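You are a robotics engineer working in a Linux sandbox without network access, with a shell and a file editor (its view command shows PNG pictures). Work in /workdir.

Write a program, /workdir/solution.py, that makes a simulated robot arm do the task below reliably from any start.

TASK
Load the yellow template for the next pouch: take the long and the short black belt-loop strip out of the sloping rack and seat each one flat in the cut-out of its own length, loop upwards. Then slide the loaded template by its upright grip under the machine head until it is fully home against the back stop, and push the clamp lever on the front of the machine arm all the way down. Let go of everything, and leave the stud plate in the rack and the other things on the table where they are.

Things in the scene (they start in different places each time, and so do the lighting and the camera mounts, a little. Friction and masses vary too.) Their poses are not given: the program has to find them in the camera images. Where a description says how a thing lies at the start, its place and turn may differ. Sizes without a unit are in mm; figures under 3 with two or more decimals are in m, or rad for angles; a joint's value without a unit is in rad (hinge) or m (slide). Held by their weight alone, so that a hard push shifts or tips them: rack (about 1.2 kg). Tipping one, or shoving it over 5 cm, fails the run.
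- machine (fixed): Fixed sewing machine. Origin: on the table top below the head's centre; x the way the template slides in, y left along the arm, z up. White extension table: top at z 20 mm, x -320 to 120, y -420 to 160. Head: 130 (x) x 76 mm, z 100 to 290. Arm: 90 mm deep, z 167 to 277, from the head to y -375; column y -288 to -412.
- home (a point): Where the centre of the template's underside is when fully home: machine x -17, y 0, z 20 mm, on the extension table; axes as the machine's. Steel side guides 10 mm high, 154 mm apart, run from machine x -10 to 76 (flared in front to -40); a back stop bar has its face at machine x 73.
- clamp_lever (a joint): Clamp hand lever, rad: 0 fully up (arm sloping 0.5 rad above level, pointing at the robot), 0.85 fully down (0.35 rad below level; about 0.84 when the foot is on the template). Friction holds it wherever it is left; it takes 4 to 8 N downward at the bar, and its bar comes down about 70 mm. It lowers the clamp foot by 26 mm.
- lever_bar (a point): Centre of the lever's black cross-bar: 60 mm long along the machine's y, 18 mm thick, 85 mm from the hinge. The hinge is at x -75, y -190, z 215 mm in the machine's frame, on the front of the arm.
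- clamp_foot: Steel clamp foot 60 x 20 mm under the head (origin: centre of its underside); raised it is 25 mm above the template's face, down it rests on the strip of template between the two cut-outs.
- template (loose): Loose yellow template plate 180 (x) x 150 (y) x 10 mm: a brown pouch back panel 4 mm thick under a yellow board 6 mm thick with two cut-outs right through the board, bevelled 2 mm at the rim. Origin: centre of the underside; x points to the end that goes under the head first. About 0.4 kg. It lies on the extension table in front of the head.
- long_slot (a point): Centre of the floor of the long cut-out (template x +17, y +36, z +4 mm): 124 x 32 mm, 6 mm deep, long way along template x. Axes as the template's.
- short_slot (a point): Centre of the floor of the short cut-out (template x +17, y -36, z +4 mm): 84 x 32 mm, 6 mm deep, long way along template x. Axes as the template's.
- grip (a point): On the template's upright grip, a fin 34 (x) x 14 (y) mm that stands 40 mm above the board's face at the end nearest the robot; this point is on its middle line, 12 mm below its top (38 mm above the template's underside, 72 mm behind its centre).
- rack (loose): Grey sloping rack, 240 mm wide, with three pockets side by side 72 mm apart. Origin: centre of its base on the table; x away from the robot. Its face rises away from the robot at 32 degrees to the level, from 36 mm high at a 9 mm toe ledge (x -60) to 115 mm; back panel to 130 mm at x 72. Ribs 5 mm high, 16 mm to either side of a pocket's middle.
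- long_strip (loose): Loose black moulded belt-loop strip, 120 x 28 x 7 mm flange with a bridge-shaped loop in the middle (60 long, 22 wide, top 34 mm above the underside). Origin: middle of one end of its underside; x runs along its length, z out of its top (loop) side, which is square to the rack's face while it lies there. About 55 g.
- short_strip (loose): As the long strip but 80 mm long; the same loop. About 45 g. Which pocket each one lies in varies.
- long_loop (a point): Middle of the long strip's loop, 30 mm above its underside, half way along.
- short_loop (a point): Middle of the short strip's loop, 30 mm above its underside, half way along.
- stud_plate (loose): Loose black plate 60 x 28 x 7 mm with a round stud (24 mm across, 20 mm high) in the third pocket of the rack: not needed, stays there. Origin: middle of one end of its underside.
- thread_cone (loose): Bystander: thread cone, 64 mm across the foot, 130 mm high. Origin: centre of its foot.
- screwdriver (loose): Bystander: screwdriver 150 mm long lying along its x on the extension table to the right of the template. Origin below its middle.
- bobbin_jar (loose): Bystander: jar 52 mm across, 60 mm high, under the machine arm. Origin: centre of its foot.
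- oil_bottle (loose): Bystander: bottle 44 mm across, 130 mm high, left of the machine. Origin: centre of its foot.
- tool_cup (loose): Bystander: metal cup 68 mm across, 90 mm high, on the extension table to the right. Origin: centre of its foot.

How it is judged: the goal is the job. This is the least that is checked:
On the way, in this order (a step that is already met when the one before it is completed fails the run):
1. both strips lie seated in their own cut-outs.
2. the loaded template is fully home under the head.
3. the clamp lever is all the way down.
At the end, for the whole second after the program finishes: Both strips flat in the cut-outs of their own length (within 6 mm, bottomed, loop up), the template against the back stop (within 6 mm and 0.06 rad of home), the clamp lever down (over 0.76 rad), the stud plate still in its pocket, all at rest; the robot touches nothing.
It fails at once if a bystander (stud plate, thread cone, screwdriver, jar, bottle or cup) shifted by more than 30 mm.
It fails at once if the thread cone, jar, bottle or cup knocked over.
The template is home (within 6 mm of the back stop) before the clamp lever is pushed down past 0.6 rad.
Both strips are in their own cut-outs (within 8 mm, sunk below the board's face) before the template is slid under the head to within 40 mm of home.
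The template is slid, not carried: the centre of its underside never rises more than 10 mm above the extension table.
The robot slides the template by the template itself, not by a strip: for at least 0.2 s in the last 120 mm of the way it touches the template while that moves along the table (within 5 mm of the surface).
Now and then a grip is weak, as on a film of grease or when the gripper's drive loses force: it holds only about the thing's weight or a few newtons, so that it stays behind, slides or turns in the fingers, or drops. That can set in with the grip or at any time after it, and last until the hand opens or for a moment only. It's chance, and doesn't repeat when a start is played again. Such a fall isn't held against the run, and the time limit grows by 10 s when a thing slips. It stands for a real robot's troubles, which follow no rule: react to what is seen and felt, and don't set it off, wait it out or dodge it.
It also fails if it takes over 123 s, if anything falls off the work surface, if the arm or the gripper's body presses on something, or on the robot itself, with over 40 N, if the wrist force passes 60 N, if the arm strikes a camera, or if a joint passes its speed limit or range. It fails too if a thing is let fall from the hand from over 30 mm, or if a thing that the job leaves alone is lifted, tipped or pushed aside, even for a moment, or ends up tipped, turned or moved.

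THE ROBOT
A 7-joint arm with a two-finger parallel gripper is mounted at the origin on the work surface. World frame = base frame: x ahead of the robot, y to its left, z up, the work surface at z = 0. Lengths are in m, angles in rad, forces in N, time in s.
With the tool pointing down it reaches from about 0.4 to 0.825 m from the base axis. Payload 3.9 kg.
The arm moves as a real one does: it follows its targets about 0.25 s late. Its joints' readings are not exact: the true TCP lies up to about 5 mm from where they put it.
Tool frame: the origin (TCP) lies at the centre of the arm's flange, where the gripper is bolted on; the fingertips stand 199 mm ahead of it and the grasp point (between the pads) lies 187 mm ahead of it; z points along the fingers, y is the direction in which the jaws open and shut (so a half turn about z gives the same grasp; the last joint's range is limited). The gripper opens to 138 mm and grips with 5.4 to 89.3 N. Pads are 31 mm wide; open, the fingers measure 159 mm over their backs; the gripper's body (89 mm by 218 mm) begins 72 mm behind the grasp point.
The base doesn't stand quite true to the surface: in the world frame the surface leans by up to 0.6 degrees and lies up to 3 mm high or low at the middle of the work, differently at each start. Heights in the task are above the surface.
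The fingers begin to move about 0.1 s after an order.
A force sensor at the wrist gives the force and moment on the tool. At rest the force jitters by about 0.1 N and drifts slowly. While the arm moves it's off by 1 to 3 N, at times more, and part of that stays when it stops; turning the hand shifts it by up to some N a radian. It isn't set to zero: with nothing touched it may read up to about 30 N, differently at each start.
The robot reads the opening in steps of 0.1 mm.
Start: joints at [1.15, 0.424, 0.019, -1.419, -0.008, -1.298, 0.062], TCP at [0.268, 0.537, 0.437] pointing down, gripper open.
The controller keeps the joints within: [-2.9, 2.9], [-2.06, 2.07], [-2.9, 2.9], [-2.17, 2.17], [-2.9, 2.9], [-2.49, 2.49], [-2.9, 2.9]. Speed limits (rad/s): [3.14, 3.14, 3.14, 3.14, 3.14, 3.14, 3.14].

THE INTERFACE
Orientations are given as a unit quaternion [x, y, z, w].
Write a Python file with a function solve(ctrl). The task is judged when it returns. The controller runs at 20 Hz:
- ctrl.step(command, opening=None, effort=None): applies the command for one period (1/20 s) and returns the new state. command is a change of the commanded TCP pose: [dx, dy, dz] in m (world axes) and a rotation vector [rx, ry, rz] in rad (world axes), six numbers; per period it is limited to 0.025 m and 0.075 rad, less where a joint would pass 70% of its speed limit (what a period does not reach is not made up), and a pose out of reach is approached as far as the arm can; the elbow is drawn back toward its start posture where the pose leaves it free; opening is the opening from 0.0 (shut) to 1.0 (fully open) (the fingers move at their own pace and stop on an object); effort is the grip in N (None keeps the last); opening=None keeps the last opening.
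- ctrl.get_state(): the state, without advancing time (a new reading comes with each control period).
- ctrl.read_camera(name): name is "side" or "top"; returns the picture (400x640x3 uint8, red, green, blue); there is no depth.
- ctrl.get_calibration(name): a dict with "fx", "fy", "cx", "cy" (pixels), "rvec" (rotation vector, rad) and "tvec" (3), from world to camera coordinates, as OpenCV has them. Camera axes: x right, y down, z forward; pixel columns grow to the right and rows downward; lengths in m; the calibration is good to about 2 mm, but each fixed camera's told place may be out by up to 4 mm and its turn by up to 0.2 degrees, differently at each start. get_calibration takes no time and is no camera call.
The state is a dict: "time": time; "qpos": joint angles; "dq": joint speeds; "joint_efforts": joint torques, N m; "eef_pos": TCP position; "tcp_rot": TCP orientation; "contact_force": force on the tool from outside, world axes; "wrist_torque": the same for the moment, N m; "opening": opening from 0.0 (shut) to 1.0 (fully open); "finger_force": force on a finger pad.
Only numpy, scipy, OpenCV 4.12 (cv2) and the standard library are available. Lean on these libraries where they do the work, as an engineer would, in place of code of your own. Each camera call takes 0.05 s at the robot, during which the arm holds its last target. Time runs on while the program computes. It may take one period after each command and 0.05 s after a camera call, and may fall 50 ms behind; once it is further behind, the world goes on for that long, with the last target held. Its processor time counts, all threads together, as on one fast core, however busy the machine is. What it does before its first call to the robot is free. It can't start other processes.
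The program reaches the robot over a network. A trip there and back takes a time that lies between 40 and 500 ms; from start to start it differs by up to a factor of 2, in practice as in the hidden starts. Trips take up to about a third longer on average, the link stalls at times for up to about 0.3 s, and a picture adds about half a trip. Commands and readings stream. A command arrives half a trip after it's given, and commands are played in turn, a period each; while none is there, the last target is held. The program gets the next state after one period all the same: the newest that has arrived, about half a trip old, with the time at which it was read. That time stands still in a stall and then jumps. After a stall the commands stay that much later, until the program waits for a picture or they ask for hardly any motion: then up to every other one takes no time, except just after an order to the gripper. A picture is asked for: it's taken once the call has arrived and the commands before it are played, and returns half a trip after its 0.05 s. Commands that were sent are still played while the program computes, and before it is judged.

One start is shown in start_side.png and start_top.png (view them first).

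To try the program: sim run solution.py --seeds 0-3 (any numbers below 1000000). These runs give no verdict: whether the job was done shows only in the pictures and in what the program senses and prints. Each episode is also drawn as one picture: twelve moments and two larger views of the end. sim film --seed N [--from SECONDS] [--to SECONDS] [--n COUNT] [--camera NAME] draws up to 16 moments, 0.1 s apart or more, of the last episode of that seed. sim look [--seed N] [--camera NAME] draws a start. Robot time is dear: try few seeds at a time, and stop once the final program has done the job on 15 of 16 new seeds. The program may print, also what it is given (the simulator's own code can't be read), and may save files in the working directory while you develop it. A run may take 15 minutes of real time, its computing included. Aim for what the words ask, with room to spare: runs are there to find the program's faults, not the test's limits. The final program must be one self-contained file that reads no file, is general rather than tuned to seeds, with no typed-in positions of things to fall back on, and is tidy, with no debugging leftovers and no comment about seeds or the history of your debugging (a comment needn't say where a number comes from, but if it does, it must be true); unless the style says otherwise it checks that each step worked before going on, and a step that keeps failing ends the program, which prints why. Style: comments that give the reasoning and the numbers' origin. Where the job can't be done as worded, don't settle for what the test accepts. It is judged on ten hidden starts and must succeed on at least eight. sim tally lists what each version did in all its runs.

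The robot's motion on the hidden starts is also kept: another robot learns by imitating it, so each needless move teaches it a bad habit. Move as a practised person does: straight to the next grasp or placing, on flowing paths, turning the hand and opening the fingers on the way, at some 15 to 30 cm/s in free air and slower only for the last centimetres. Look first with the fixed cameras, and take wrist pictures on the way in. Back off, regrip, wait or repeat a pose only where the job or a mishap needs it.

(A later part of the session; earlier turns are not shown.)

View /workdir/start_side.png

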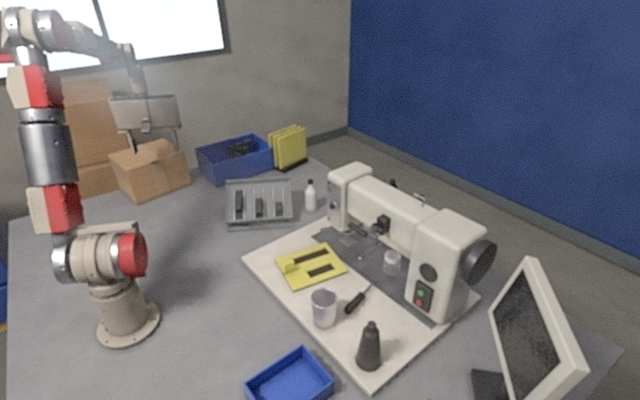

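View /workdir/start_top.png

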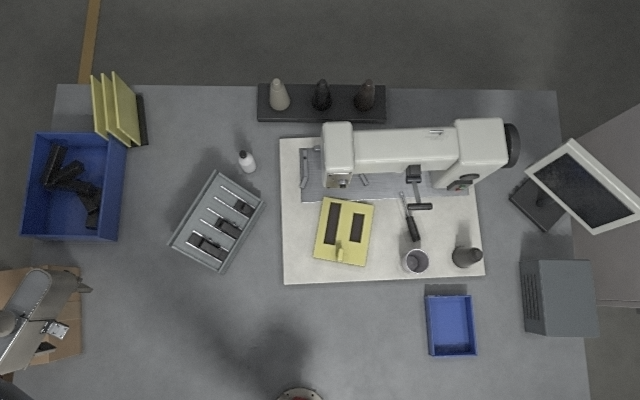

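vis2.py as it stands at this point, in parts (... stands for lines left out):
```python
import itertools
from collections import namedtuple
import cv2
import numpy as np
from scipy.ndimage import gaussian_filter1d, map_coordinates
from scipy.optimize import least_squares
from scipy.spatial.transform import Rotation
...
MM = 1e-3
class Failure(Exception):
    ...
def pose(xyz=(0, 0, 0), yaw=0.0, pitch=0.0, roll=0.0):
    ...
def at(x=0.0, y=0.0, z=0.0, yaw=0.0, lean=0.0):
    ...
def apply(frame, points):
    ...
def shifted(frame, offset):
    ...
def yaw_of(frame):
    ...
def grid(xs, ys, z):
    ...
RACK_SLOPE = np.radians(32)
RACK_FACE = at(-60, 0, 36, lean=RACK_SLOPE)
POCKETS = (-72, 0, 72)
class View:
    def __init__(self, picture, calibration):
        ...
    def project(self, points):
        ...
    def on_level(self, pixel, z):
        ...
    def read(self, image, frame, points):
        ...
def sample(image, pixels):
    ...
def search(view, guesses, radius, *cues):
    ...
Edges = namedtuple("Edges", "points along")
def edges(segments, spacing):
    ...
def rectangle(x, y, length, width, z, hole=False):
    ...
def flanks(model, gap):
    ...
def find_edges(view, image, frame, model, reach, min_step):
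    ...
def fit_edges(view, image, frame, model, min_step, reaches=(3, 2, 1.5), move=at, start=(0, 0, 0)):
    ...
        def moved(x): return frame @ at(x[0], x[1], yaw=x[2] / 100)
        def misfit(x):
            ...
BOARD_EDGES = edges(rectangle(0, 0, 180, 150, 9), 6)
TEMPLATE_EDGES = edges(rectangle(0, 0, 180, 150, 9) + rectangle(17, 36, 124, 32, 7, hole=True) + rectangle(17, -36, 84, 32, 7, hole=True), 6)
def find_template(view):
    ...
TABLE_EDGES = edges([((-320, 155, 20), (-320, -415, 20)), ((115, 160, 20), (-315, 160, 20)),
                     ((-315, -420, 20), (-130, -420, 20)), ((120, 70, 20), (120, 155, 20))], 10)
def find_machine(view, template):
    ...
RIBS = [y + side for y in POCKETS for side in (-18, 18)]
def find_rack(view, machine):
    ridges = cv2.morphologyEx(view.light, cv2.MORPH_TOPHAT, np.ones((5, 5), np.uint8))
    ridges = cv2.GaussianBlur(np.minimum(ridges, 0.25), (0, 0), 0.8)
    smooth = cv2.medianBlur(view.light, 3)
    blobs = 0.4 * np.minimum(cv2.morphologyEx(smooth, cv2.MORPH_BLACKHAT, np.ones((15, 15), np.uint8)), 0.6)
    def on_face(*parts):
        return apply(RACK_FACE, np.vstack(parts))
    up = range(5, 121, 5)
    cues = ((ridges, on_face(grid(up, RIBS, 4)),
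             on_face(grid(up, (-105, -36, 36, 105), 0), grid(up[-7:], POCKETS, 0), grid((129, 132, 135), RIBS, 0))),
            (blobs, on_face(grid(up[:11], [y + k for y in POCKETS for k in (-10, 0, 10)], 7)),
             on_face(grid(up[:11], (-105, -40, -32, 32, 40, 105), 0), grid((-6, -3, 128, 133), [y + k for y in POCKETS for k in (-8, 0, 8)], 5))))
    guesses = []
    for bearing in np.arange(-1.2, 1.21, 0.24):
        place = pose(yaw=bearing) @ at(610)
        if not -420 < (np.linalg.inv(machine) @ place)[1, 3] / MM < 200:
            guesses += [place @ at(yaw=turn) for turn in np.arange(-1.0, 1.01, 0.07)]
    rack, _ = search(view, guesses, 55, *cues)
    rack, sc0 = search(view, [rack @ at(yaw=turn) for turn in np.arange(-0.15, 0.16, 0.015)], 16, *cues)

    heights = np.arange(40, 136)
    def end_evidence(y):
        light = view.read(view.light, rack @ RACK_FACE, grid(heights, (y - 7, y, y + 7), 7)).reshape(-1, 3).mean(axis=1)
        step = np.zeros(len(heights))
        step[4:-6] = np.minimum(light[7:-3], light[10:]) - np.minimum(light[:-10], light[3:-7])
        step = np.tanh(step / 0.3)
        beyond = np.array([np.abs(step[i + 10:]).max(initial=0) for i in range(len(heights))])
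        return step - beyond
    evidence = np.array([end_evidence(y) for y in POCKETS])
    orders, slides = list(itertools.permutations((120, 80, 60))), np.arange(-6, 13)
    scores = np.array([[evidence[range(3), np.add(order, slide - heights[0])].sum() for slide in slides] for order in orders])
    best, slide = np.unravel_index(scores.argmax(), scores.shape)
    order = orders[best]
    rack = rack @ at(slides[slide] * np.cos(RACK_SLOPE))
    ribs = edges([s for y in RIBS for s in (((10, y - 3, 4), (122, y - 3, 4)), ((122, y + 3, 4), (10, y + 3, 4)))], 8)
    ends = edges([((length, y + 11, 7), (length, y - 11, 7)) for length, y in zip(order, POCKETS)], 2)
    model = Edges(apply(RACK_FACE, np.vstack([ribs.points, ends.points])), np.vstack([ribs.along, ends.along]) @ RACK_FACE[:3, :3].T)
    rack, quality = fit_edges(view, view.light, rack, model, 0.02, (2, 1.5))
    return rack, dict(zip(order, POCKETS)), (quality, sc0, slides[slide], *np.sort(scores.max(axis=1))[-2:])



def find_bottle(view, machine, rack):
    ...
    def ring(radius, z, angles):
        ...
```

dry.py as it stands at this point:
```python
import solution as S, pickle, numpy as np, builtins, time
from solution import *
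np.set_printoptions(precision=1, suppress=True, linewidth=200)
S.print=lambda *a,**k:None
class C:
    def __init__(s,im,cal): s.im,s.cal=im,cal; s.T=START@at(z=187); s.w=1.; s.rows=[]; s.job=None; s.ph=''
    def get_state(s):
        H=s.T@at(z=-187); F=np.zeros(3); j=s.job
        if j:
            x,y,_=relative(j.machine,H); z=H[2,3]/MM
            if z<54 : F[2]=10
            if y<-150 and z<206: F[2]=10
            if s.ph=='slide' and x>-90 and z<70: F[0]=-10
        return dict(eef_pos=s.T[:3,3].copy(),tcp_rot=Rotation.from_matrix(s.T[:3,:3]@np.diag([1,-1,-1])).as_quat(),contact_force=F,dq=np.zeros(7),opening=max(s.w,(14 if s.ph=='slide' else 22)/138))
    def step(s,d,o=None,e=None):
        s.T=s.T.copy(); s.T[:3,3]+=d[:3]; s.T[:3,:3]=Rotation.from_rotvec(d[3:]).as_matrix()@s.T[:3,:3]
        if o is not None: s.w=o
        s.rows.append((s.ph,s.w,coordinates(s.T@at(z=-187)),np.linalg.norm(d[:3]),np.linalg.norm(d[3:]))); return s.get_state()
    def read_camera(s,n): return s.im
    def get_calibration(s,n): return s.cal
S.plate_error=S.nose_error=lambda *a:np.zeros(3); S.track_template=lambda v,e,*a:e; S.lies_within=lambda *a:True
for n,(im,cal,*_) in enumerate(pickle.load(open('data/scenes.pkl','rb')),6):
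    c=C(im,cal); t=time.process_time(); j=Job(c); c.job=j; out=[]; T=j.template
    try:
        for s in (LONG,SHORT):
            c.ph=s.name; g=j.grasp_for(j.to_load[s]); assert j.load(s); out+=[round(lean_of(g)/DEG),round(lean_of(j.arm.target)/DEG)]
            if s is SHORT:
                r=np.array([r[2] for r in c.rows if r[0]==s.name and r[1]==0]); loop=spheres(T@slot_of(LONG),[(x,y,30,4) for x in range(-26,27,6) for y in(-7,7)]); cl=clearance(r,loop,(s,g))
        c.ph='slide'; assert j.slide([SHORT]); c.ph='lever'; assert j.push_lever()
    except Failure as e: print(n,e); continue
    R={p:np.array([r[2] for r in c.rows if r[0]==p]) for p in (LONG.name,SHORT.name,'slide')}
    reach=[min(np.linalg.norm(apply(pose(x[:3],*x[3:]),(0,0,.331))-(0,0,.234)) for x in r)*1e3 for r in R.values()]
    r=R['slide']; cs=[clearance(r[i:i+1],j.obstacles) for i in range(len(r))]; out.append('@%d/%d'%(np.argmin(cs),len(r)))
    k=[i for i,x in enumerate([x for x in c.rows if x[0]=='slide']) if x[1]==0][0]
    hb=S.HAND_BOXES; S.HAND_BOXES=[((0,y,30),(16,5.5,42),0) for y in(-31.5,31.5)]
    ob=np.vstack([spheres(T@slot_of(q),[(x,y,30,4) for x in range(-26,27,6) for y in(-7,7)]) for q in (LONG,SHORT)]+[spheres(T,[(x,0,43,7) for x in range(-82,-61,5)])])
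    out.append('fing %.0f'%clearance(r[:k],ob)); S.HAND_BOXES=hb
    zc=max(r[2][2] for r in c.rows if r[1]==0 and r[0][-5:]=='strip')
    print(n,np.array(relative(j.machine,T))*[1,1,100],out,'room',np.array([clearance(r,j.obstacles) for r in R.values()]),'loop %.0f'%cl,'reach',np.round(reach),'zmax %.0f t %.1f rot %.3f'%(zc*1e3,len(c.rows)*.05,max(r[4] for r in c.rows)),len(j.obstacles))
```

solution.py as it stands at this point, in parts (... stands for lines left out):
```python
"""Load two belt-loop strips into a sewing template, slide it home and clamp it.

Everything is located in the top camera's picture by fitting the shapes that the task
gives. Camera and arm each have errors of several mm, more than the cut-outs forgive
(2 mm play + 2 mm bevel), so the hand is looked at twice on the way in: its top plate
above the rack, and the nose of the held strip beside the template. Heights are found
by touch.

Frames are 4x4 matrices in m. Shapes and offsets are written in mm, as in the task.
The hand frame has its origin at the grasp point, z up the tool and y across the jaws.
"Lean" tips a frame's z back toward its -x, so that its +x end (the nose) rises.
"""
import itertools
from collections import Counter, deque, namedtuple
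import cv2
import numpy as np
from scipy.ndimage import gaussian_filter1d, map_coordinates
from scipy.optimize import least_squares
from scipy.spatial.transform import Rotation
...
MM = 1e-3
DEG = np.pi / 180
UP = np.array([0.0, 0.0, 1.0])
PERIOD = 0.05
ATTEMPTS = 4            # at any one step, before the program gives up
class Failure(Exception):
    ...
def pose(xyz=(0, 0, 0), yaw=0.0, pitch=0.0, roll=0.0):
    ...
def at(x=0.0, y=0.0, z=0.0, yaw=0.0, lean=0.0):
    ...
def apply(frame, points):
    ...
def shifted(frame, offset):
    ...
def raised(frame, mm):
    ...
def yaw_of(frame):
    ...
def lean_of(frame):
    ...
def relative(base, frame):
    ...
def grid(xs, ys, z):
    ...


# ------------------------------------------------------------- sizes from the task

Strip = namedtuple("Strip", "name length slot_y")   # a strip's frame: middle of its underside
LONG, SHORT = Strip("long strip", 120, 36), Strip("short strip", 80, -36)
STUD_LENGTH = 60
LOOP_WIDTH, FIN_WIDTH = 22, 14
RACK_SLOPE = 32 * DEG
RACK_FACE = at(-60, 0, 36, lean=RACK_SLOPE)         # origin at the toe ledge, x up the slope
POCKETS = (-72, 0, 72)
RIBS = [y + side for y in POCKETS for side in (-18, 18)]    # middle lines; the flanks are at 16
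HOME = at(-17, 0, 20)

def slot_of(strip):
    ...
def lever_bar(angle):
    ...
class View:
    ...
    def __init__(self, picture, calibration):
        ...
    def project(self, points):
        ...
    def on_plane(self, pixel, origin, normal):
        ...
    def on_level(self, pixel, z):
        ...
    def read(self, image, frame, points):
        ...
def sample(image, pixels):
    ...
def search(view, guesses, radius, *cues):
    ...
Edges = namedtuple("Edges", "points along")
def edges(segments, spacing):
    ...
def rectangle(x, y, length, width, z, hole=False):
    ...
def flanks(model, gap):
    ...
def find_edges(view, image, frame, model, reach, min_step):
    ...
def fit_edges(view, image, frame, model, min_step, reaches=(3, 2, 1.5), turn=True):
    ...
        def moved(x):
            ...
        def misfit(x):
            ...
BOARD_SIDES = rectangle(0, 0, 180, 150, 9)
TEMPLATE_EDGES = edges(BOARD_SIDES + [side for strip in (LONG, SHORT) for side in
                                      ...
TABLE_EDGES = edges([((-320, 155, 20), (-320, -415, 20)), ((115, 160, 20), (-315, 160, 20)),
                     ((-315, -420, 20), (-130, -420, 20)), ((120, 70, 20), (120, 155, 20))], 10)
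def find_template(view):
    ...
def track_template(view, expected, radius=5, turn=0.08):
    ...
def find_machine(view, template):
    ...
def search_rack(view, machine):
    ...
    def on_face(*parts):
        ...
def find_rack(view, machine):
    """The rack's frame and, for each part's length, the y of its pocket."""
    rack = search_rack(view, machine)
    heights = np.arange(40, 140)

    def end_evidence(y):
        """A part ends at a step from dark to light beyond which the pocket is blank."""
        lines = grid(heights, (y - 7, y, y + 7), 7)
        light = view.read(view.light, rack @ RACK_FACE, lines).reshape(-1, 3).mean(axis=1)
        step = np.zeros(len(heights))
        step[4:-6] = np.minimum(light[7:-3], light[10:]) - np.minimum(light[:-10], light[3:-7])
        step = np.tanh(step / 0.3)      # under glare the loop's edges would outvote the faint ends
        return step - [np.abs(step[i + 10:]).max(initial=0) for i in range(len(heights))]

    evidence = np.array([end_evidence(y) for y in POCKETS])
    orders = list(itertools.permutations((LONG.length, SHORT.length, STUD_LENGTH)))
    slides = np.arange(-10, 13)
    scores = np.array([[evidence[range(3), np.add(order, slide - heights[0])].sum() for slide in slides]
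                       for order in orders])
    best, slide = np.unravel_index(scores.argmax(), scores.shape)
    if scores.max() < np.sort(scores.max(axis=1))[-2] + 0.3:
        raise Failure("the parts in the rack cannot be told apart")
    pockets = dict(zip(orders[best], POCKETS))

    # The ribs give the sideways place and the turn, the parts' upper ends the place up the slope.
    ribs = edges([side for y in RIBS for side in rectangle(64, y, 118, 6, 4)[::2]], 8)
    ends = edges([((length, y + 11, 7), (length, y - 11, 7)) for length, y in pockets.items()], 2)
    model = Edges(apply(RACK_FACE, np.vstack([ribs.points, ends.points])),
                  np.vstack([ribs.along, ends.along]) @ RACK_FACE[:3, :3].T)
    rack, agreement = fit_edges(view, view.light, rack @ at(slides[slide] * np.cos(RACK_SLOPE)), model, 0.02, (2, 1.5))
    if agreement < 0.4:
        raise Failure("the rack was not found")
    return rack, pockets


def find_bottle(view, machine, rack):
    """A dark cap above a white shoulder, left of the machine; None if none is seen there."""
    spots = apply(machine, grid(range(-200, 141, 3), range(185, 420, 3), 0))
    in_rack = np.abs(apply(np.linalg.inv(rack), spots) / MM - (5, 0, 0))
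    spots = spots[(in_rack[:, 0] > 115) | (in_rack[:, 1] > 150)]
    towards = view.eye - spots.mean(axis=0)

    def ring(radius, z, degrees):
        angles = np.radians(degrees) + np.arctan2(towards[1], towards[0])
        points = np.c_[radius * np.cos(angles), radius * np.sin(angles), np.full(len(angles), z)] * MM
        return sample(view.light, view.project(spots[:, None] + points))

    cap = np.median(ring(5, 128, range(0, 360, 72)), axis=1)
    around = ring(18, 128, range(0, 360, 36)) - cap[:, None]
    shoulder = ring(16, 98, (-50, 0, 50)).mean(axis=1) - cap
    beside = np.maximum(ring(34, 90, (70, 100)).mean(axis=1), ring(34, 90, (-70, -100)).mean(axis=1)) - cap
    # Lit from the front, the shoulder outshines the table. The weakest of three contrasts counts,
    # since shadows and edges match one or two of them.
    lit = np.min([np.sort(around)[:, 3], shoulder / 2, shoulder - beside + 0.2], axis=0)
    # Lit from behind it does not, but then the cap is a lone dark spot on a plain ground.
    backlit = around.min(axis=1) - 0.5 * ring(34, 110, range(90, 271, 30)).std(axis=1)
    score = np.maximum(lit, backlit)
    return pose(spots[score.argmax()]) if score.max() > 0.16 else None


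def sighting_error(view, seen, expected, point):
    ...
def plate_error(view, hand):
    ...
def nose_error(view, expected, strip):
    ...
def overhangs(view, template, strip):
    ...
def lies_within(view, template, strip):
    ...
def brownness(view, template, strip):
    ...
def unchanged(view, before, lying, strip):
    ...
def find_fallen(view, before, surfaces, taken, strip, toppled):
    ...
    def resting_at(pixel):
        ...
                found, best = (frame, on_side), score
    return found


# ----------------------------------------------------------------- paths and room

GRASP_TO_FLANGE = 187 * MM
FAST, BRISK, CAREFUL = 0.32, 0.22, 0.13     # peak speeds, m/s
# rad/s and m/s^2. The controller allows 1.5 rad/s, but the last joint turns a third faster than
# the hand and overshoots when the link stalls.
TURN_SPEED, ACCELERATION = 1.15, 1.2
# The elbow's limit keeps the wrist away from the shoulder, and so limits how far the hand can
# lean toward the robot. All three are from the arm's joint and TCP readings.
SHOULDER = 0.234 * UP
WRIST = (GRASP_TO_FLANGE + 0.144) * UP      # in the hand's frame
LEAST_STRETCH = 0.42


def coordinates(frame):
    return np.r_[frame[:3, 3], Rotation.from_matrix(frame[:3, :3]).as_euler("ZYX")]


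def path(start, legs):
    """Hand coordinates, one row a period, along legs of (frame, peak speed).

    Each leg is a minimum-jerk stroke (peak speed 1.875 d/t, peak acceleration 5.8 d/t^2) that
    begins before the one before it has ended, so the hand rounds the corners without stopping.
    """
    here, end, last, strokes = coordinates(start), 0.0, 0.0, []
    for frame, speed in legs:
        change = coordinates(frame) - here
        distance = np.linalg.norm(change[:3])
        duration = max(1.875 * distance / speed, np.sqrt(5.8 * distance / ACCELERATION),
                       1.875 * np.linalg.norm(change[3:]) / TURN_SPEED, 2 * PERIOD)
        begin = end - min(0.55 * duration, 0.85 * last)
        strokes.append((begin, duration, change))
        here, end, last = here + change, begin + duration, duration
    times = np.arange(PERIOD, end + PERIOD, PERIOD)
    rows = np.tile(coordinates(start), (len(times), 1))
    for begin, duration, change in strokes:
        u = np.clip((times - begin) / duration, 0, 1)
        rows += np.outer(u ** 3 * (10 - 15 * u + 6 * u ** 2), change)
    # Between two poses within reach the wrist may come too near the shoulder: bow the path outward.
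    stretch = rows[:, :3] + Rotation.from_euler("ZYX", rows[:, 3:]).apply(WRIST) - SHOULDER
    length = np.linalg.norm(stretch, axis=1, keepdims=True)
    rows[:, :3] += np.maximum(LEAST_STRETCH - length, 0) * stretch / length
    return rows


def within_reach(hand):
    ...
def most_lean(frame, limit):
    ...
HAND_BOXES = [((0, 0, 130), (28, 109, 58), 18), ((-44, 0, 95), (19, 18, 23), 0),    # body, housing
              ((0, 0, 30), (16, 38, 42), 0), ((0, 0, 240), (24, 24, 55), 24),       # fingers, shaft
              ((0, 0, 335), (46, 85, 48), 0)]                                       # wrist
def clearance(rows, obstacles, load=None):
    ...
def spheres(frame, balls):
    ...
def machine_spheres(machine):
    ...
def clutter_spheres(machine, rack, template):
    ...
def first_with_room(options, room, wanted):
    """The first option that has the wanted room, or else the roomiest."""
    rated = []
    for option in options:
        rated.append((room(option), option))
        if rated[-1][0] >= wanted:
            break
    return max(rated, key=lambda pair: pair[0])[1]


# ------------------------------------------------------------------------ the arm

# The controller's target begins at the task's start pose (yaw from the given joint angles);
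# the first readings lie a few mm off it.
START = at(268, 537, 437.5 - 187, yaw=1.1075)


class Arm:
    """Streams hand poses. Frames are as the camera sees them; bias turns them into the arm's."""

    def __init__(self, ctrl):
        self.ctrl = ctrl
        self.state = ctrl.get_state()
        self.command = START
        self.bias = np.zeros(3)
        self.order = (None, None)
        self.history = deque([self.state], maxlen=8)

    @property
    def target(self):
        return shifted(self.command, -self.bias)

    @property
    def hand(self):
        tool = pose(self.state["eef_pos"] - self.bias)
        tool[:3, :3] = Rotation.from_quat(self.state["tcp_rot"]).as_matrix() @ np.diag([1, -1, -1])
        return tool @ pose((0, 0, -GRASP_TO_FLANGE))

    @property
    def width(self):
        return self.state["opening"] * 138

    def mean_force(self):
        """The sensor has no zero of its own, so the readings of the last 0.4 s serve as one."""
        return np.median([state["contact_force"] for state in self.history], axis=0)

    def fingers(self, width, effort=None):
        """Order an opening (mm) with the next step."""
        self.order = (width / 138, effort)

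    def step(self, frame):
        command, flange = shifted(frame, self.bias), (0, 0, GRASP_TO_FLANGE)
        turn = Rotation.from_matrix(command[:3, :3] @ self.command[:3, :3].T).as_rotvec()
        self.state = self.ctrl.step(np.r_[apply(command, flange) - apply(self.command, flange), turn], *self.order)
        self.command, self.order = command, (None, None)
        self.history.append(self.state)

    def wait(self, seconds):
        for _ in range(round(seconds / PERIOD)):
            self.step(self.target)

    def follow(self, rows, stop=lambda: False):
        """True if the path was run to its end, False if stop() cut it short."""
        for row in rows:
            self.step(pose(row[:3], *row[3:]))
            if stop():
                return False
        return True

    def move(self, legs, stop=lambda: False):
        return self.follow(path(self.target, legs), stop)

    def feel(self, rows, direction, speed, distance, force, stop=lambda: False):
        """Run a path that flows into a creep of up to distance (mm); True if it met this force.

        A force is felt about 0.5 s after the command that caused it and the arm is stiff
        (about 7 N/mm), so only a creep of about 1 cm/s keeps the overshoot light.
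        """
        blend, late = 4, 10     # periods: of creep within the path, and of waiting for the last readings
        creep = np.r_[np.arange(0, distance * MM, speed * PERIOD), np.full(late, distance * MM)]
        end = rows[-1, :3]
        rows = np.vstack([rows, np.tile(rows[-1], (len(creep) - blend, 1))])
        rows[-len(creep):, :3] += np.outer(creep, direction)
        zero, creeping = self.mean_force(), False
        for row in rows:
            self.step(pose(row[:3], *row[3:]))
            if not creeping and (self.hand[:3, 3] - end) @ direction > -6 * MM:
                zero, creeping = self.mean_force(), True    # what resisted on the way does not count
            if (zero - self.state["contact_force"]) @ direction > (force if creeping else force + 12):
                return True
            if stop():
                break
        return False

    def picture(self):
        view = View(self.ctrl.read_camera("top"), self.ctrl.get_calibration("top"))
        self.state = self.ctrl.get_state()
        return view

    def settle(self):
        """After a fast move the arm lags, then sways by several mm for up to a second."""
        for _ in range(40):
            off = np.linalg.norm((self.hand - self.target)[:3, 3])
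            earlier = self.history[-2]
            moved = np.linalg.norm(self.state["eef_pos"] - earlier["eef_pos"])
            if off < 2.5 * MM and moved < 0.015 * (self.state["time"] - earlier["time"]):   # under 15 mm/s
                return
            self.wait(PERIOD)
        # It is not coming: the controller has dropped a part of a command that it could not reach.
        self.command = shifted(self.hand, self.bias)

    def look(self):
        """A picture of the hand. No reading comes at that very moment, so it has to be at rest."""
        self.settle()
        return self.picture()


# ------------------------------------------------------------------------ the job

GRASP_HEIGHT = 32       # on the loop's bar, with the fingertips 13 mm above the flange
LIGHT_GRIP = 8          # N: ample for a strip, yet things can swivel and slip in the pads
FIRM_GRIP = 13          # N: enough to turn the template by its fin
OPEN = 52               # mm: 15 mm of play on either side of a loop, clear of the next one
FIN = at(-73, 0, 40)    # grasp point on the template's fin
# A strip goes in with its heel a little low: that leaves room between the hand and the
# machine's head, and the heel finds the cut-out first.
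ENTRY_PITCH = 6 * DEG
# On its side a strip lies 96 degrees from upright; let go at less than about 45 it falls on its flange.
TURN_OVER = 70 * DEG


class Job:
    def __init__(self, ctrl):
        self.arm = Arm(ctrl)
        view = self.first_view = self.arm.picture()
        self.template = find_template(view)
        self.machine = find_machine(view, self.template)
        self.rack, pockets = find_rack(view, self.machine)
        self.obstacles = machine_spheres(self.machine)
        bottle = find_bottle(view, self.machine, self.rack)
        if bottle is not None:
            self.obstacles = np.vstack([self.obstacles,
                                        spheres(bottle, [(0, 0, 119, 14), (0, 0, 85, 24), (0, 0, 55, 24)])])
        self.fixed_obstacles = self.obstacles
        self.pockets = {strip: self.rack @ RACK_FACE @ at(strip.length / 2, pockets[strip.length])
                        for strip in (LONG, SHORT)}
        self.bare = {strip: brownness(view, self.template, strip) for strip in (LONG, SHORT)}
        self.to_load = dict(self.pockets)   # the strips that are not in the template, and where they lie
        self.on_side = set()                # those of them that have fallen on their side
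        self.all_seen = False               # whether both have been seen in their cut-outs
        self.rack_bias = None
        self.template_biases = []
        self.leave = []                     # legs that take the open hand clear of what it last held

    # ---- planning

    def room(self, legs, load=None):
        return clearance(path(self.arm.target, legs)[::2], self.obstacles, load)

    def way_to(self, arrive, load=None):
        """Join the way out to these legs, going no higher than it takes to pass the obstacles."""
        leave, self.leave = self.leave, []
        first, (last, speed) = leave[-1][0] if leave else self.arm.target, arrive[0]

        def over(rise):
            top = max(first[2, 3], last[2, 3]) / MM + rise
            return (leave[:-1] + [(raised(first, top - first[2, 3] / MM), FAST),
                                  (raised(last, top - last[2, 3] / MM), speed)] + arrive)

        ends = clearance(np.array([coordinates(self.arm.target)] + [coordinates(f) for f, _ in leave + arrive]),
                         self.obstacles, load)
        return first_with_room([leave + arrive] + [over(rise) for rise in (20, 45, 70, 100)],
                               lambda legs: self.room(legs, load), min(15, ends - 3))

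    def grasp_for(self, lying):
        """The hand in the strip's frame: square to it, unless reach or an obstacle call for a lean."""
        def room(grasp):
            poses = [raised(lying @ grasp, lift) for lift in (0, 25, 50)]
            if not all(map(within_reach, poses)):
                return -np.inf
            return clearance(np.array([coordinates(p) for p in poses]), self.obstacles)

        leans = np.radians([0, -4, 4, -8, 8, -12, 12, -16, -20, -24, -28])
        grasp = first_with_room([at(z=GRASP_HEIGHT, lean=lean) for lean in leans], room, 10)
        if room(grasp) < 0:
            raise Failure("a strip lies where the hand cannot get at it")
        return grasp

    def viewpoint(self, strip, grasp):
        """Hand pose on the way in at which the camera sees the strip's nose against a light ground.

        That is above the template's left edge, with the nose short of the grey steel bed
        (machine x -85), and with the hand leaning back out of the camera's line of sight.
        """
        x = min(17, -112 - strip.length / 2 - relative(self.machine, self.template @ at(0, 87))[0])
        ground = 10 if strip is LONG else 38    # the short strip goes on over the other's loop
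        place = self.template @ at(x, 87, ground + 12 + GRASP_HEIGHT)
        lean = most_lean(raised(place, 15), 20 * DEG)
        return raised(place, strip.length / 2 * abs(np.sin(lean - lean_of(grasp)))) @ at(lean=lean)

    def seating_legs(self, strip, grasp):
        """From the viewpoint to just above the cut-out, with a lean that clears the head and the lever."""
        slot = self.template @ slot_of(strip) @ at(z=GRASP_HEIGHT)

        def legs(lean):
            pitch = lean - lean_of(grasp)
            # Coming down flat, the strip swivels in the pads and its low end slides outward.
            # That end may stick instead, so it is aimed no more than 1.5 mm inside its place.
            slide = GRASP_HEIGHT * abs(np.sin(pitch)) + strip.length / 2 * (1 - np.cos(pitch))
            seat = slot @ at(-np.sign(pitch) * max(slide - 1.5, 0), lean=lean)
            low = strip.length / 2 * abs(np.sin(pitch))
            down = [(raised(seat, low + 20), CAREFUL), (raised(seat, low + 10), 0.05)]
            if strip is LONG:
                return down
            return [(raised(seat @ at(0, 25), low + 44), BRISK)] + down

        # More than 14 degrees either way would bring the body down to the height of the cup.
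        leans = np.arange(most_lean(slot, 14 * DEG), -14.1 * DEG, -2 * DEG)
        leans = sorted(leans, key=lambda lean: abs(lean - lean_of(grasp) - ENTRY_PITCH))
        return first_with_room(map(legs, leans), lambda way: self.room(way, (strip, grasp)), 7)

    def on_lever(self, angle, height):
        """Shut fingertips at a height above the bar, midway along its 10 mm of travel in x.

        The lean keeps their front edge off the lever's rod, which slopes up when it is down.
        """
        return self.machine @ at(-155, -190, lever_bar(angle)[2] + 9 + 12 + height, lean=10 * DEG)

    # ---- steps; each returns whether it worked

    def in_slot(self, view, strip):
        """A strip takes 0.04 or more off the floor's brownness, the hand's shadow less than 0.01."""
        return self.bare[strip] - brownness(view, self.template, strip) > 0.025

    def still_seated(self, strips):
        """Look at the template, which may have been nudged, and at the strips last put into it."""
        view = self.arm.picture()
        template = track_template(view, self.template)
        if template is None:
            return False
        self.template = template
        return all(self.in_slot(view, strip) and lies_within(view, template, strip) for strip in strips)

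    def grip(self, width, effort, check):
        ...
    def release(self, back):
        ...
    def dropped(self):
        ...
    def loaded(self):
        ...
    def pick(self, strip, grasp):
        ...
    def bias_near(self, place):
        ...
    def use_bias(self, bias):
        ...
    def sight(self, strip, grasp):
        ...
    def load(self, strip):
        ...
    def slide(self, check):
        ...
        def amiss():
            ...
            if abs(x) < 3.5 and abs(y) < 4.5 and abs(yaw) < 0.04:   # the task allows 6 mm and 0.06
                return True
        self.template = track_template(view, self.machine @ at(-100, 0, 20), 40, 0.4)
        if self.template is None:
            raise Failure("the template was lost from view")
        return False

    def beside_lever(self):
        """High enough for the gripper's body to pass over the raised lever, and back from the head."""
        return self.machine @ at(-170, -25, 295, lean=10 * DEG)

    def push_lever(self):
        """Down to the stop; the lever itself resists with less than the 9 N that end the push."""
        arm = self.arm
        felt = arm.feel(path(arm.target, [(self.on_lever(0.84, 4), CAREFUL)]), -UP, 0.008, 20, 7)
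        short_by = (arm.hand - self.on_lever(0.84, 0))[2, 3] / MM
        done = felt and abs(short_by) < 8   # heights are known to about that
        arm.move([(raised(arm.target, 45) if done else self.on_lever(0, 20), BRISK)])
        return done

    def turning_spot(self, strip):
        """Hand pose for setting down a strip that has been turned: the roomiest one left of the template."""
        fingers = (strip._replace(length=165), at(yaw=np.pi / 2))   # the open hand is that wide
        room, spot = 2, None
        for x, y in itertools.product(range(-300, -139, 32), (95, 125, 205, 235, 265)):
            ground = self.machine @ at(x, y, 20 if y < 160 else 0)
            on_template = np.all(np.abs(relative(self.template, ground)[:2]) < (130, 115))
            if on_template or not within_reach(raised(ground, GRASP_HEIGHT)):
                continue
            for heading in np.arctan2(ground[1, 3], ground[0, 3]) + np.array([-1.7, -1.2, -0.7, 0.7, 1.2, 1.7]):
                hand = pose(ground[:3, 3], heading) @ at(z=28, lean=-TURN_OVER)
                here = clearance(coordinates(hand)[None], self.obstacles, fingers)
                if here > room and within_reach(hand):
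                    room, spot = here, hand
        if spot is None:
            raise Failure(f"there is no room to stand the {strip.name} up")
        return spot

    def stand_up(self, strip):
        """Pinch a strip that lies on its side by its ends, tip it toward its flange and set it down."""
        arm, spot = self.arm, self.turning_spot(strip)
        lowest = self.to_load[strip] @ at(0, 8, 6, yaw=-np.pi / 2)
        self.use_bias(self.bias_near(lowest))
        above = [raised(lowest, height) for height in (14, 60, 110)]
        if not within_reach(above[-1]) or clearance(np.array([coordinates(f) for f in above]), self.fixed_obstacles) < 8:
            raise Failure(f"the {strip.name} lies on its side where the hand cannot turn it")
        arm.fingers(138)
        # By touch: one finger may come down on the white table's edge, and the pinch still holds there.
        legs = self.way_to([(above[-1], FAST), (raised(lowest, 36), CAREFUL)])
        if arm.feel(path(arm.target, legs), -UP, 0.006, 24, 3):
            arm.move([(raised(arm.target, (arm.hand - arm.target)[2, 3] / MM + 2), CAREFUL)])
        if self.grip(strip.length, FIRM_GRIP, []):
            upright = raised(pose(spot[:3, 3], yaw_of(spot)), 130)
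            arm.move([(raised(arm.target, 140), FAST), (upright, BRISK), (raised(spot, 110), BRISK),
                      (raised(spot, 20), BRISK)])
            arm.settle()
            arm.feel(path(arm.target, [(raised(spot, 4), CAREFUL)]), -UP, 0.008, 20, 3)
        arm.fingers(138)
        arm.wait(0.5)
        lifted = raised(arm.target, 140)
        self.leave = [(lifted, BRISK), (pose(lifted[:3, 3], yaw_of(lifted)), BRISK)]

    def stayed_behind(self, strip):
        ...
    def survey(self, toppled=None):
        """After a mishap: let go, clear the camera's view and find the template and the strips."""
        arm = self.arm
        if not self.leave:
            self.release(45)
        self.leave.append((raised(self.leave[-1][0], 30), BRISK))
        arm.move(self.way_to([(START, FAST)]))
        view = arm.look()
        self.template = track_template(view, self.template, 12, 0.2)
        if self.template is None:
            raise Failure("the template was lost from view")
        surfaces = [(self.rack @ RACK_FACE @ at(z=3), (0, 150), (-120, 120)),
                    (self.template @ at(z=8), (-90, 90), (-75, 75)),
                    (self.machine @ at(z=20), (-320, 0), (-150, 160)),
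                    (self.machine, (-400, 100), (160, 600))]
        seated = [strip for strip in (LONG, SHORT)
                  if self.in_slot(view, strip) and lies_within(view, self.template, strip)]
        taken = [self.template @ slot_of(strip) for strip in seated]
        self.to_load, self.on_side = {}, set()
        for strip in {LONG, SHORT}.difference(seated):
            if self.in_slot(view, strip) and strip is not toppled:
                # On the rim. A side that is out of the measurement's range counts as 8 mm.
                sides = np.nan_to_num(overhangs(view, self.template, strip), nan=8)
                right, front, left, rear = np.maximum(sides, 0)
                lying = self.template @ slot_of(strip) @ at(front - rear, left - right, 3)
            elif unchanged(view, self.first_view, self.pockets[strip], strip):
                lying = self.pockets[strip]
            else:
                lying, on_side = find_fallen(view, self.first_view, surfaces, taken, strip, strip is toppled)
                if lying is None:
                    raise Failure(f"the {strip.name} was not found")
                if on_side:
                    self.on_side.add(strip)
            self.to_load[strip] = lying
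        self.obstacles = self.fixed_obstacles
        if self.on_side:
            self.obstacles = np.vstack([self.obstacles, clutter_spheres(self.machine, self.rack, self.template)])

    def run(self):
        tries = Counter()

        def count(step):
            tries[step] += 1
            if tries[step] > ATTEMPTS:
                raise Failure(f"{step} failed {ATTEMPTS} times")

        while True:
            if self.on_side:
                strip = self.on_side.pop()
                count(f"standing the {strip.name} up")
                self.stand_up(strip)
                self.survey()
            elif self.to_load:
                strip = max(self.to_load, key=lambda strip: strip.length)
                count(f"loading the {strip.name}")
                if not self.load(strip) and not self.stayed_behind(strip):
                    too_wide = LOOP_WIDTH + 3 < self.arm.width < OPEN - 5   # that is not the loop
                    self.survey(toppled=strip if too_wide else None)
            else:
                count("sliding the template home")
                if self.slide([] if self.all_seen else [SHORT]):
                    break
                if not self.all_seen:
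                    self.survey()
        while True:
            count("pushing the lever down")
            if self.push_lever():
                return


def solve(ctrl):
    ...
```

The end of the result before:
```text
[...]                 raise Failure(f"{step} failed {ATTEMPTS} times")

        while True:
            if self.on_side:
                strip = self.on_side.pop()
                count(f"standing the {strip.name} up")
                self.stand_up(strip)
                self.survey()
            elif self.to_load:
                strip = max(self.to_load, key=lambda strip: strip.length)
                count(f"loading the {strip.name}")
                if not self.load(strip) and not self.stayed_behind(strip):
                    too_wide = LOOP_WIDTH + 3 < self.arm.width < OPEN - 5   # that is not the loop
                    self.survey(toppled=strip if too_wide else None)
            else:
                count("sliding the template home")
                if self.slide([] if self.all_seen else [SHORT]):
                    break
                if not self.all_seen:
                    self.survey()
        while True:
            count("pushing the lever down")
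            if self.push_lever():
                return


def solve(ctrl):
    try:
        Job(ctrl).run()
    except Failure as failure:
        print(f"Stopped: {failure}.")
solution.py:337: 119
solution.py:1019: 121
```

```bash
cd /workdir && python3 - <<'E'
s=open('solution.py').read()
def rep(a,b):
    global s
    assert s.count(a)==1,(s.count(a),a); s=s.replace(a,b)
a=s.index("GRASP_HEIGHT = 32 "); b=s.index("    # ---- planning")
s=s[:a]+'''GRASP_HEIGHT = 32       # mm: on the loop's bar, with the fingertips 13 mm above the flange
LIGHT_GRIP = 8          # N: ample for a strip, yet things can swivel and slip in the pads, which limits forces
FIRM_GRIP = 13          # N: enough to turn the template by its fin
OPEN = 52               # mm: 15 mm of play on either side of a loop, clear of the next one
FIN = at(-73, 0, 40)    # grasp point on the template's fin
# A strip goes in with its heel a little low: that leaves room between the hand and the
# machine's head, and the heel finds the cut-out first.
ENTRY_PITCH = 6 * DEG
# On its side a strip lies about 96 degrees from upright; let go at less than 45 it falls on its flange.
TURN_OVER = 70 * DEG


class Job:
    def __init__(self, ctrl):
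        self.arm = Arm(ctrl)
        view = self.first_view = self.arm.picture()
        self.template = find_template(view)
        self.machine = find_machine(view, self.template)
        self.rack, pockets = find_rack(view, self.machine)
        self.tall_things = machine_spheres(self.machine)
        bottle = find_bottle(view, self.machine, self.rack)
        if bottle is not None:
            cap_and_body = spheres(bottle, [(0, 0, 119, 14), (0, 0, 85, 24), (0, 0, 55, 24)])
            self.tall_things = np.vstack([self.tall_things, cap_and_body])
        self.obstacles = self.tall_things
        self.pockets = {strip: self.rack @ RACK_FACE @ at(strip.length / 2, pockets[strip.length])
                        for strip in (LONG, SHORT)}
        self.bare = {strip: brownness(view, self.template, strip) for strip in (LONG, SHORT)}
        self.to_load = dict(self.pockets)   # the strips that are not in the template, and where they lie
        self.on_side = set()                # those of them that have fallen on their side
        self.sliding = False                # once it is, the head may hide the strips
        self.rack_bias = None               # the arm's corrections as measured at the rack
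        self.template_biases = []           # and at the template
        self.leave = []                     # legs that take the hand clear of where it last worked

'''+s[b:]
s=s.replace("self.fixed_obstacles","self.tall_things")
rep('''    # ---- steps; each returns whether it worked

''','''    def beside_lever(self):
        """High enough for the gripper's body to pass over the raised lever, and back from the head."""
        return self.machine @ at(-170, -25, 295, lean=10 * DEG)

    def bias_near(self, place):
        """The correction that was measured nearest to a place: at the template or at the rack."""
        if self.template_biases and relative(self.machine, place)[1] < 160:     # on the white table
            return np.median(self.template_biases, axis=0)
        return self.rack_bias

    def use_bias(self, bias):
        """Change the arm's correction without changing the way out."""
        self.leave = [(shifted(frame, self.arm.bias - bias), speed) for frame, speed in self.leave]
        self.arm.bias = bias

    # ---- checks and fingers

''')
rep("A strip takes 0.04 or more off the floor's brownness, the hand's shadow less than 0.01.","In pictures, a strip took 0.03 to 0.08 off the floor's brownness, and shadows less than 0.01.")
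rep("> 0.025\n","> 0.02\n")
a=s.index("    def still_seated"); b=s.index("    def turning_spot")
s=s[:a]+'''    def seated(self, view, strip):
        return self.in_slot(view, strip) and lies_within(view, self.template, strip)

    def loaded_well(self):
        """Look at the template, which may have been nudged, and at the strips put into it so far."""
        view = self.arm.picture()
        template = track_template(view, self.template)
        if template is None:
            return False
        self.template = template
        return all(self.seated(view, strip) for strip in (LONG, SHORT) if strip not in self.to_load)

    def dropped(self):
        return self.arm.width < LOOP_WIDTH - 4

    def grip(self, width, effort):
        """Shut the fingers once the arm has stopped swaying; True if they stop at this width (mm)."""
        arm = self.arm
        arm.settle()
        arm.fingers(0, effort)
        for _ in range(30):
            arm.wait(PERIOD)
            if arm.width < width + 1.5:
                break
        return abs(arm.width - width) < 1.5

    def release(self, back):
        """Open, and note the leg that will take the fingers back mm along the tool."""
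        if self.arm.width > FIN_WIDTH - 4:      # empty fingers stay shut: they may be between the loops
            self.arm.fingers(OPEN)
            self.arm.wait(PERIOD)               # enough: the fingers answer sooner than the arm does
        self.leave = [(self.arm.target @ at(z=back), BRISK)]

    # ---- steps; each returns whether it worked

    def pick(self, strip, grasp):
        arm, lying = self.arm, self.to_load[strip]
        there, in_rack = lying @ grasp, lying is self.pockets[strip]
        arm.fingers(OPEN if in_rack else OPEN + 18)     # a stray strip is located less exactly
        if self.rack_bias is None:
            # The first time, the hand is looked at with its fingertips just above the loop.
            arm.move(self.way_to([(raised(there, 85), FAST), (raised(there, 35), GENTLE)]))
            error = plate_error(arm.look(), arm.hand)
            if error is not None:       # otherwise the fingers' play has to take up the error
                arm.bias = arm.bias + error
            self.rack_bias = arm.bias
            arm.move([(there, CAREFUL)])
        else:
            self.use_bias(self.bias_near(lying))
            arm.move(self.way_to([(raised(there, 55), FAST), (there, GENTLE)]))
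        # With the hand at the rack, the camera sees whether the other strip went in.
        if in_rack and len(self.to_load) == 1 and not self.loaded_well():
            return False
        return self.grip(LOOP_WIDTH, LIGHT_GRIP)

    def sight(self, strip, grasp):
        """Carry the strip to the viewpoint and correct the arm by where its nose is seen."""
        arm = self.arm
        if not arm.move(self.way_to([(self.viewpoint(strip, grasp), FAST)], (strip, grasp)), self.dropped):
            return False
        view = arm.look()
        if self.dropped():
            return False
        error = nose_error(view, arm.hand @ np.linalg.inv(grasp), strip)
        if error is None:
            error = plate_error(view, arm.hand)     # less exact; the next picture checks the result
        if error is not None:
            arm.bias = arm.bias + error
        self.template_biases.append(arm.bias)
        return True

    def load(self, strip):
        arm, lying = self.arm, self.to_load[strip]
        grasp = self.grasp_for(lying)
        if not self.pick(strip, grasp):
            return False
        # The shoulder breaks away later than the wrist, so a rising hand first swings some 5 mm toward
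        # the robot. Starting gently and 7 mm uphill keeps the heel from dragging the rack by its ledge.
        clear = shifted(lying @ grasp, lying[:3, 0] * (1, 1, 0) * 16 * MM * np.sin(lean_of(lying)))
        self.leave = [(raised(clear, 15), SLOW), (raised(clear, 50), BRISK)]
        self.use_bias(self.bias_near(self.template))
        if not self.sight(strip, grasp):
            return False
        # Swivelling the strip in the pads takes up to 5.5 N; more than that is the floor.
        felt = arm.feel(path(arm.target, self.seating_legs(strip, grasp)), -UP,
                        speed=0.010, distance=40, force=6.5, stop=self.dropped)
        self.release(28)
        if strip is SHORT:      # out from under the lever before the hand rises or leans any further
            self.leave.append((self.leave[0][0] @ at(-12, 36), BRISK))
        if felt:
            del self.to_load[strip]
        return felt

    def slide(self):
        """Take the template by its fin, push it home and go on to the lever."""
        arm = self.arm
        self.use_bias(self.bias_near(self.template))
        # Under the head the hand must lean 24 degrees to clear the knob. Near the robot the
        # elbow does not allow that, so the pads swivel on the fin during the push.
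        fin = self.template @ FIN
        lean = most_lean(fin, (14 if relative(self.machine, self.template)[0] < -120 else 24) * DEG)
        arm.fingers(OPEN)
        arm.move(self.way_to([(fin @ at(lean=lean) @ at(z=36), BRISK), (fin @ at(lean=lean), CAREFUL)]))
        if not (self.sliding or self.loaded_well()) or not self.grip(FIN_WIDTH, FIRM_GRIP):
            return False
        self.sliding = True
        if self.push_home(lean):
            # The target is by now about 12 mm past the stop; let go like that, the hand would lunge.
            arm.move([(shifted(arm.target, -7 * MM * self.machine[:3, 0]), BRISK)])
        self.release(50)

        # With the hand above the lever, the camera sees how far the template has really gone.
        rows = path(arm.target, self.leave + [(self.beside_lever(), FAST), (self.on_lever(0, 20), FAST)])
        arm.follow(rows[:len(rows) // 2])
        arm.fingers(0, FIRM_GRIP)
        arm.follow(rows[len(rows) // 2:])
        self.leave = [(self.beside_lever(), FAST)]
        view = arm.picture()
        at_home = track_template(view, self.machine @ HOME)
        if at_home is not None:
            x, y, yaw = relative(self.machine @ HOME, at_home)
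            if abs(x) < 3.5 and abs(y) < 4.5 and abs(yaw) < 0.04:   # the task allows 6 mm and 0.06
                return True
        self.template = track_template(view, self.machine @ at(-100, 0, 20), 40, 0.4)
        if self.template is None:
            raise Failure("the template was lost from view")
        return False

    def push_home(self, lean):
        """Square the held template up in front of the guides, then push until the stop is felt."""
        arm = self.arm
        zero = arm.mean_force()
        home = self.machine @ HOME @ at(-3) @ FIN

        def amiss():
            """Jammed, or the fin has left the pads or is slipping through them."""
            jammed = np.linalg.norm((arm.state["contact_force"] - zero)[:2]) > 22   # sliding takes under 10 N
            return jammed or abs(arm.width - FIN_WIDTH) > 4 or relative(home, arm.hand)[0] > 11

        # A corner catches on the guides' flare (machine x -40) unless the template is in line by
        # then. The arm trails sideways, so that is finished with the front 20 mm short of it.
        _, y, yaw = relative(self.machine, self.template)
        if abs(y) > 3 or abs(yaw) > 0.03:
            square = self.machine @ at(-150, 0, 20) @ FIN
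            if not arm.move([(square @ at(lean=most_lean(square, lean)), 0.09)], amiss):
                return False
        rows = path(arm.target, [(home @ at(lean=most_lean(home, 24 * DEG)), 0.15)])
        if not arm.follow(rows[:len(rows) // 4], amiss):
            return False
        arm.fingers(0, LIGHT_GRIP)      # the turn is over, and the swivel begins
        return arm.feel(rows[len(rows) // 4:], self.machine[:3, 0], speed=0.014, distance=24, force=5, stop=amiss)

    def push_lever(self):
        """Down until 7 N more than the lever's own friction is felt, which must be at its stop's height."""
        arm = self.arm
        felt = arm.feel(path(arm.target, [(self.on_lever(0.84, 4), CAREFUL)]), -UP, speed=0.008, distance=20, force=7)
        short_by = (arm.hand - self.on_lever(0.84, 0))[2, 3] / MM
        done = felt and abs(short_by) < 8   # the arm's 5 mm and the surface's 3 mm
        arm.move([(raised(arm.target, 45) if done else self.on_lever(0, 20), BRISK)])
        return done

    # ---- mishaps

'''+s[b:]
rep('''        above = [raised(lowest, height) for height in (14, 60, 110)]
        if not within_reach(above[-1]) or clearance(np.array([coordinates(f) for f in above]), self.tall_things) < 8:
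''','''        above = [raised(lowest, height) for height in (14, 60, 110)]
        if not within_reach(above[-1]) or clearance(rows_of(above), self.tall_things) < 8:
''')
rep("clearance(np.array([coordinates(p) for p in poses]), self.obstacles)","clearance(rows_of(poses), self.obstacles)")
rep('''        ends = clearance(np.array([coordinates(self.arm.target)] + [coordinates(f) for f, _ in leave + arrive]),
                         self.obstacles, load)
''','''        # 15 mm covers the arm's lag and sway; a path cannot have more room than its fixed poses have.
        ends = clearance(rows_of([self.arm.target] + [frame for frame, _ in leave + arrive]), self.obstacles, load)
''')
rep("coordinates(hand)[None]","rows_of([hand])")
rep('''def path(start, legs):''','''def rows_of(frames):
    return np.array([coordinates(frame) for frame in frames])


def path(start, legs):''')
rep("FAST, BRISK, CAREFUL = 0.32, 0.22, 0.13     # peak speeds, m/s","FAST, BRISK, CAREFUL, GENTLE, SLOW = 0.32, 0.22, 0.13, 0.11, 0.055     # peak speeds, m/s")
rep("(raised(seat, low + 10), 0.05)]","(raised(seat, low + 10), SLOW)]")
rep("-UP, 0.006, 24, 3)","-UP, speed=0.006, distance=24, force=3)")
rep("-UP, 0.008, 20, 3)","-UP, speed=0.008, distance=20, force=3)")
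rep("self.grip(strip.length, FIRM_GRIP, [])","self.grip(strip.length, FIRM_GRIP)")
rep('''        seated = [strip for strip in (LONG, SHORT)
                  if self.in_slot(view, strip) and lies_within(view, self.template, strip)]
''','''        seated = [strip for strip in (LONG, SHORT) if self.seated(view, strip)]
''')
rep("        if self.on_side:\n            self.obstacles = np","        if self.on_side:    # turning a strip brings the hand's body low\n            self.obstacles = np")
rep('''                if self.slide([] if self.all_seen else [SHORT]):
                    break
                if not self.all_seen:''','''                if self.slide():
                    break
                if not self.sliding:''')
rep("    def run(self):\n","    # ---- the order of the steps\n\n    def run(self):\n")
s=s.replace("* 138","* FULLY_OPEN").replace("/ 138","/ FULLY_OPEN").replace("fingers(138)","fingers(FULLY_OPEN)")
rep("LOOP_WIDTH, FIN_WIDTH = 22, 14","LOOP_WIDTH, FIN_WIDTH, FULLY_OPEN = 22, 14, 138")
rep("""# the open hand is that wide""","""# the open fingers, as a bar""")
rep('''        (about 7 N/mm), so only a creep of about 1 cm/s keeps the overshoot light.
''','''        (about 7 N/mm), so only a creep of about 1 cm/s keeps the overshoot light.
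        Before the creep it takes 12 N more: the lever resists with up to 8, and the sensor is off by 3.
''')
rep('''    rack, agreement = fit_edges(view, view.light, rack @ at(slides[slide] * np.cos(RACK_SLOPE)), model, 0.02, (2, 1.5))
''','''    rack = rack @ at(slides[slide] * np.cos(RACK_SLOPE))
    rack, agreement = fit_edges(view, view.light, rack, model, 0.02, (2, 1.5))
''')
rep('"""A dark cap above a white shoulder, left of the machine; None if none is seen there."""','"""The oil bottle, by its dark cap, left of the machine and clear of the rack; None if it is not seen."""')
rep("above the rack, and the nose of the held strip beside the template. Heights are found\nby touch.","above the rack, and the nose of the held strip beside the template. Heights are found\nby touch. Each step is checked by touch or in a picture; after a slip or a miss the\nprogram looks where things now lie and goes on from there.")
rep("so the hand is looked at twice on the way in","so the hand is looked at on the way in")
open('solution.py','w').write(s)
E
python3 -m pyflakes solution.py 2>&1 | head; awk 'length>120{print FNR": "length}' solution.py; grep -n "print(" solution.py; sed -i 's/j.slide(\[SHORT\])/j.slide()/; s/S.lies_within=lambda \*a:True/S.Job.seated=lambda *a:True/; s/dq=np.zeros(7),/dq=np.zeros(7),time=len(s.rows)*.05,/' dry.py; python3 dry.py 2>&1 | grep -v WARN > dry.txt; grep -c room dry.txt; grep -v room dry.txt; python3 - <<'E'
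import re,numpy as np
R=[[float(x) for x in re.search(r'room \[(.*?)\]',l).group(1).split()]+[float(re.search(r'fing (\S+?)\'',l).group(1)),float(re.search(r'loop (\S+)',l).group(1)),float(re.search(r'rot (\S+)',l).group(1))] for l in open('dry.txt') if 'room' in l]
print(np.min(R,0),np.max(R,0))
E
```

```text
1133:        print(f"Stopped: {failure}.")
74
[11.7   5.7   5.7  10.   12.    0.04] [6.55e+01 5.87e+01 1.71e+01 1.40e+01 1.70e+01 5.70e-02]
```

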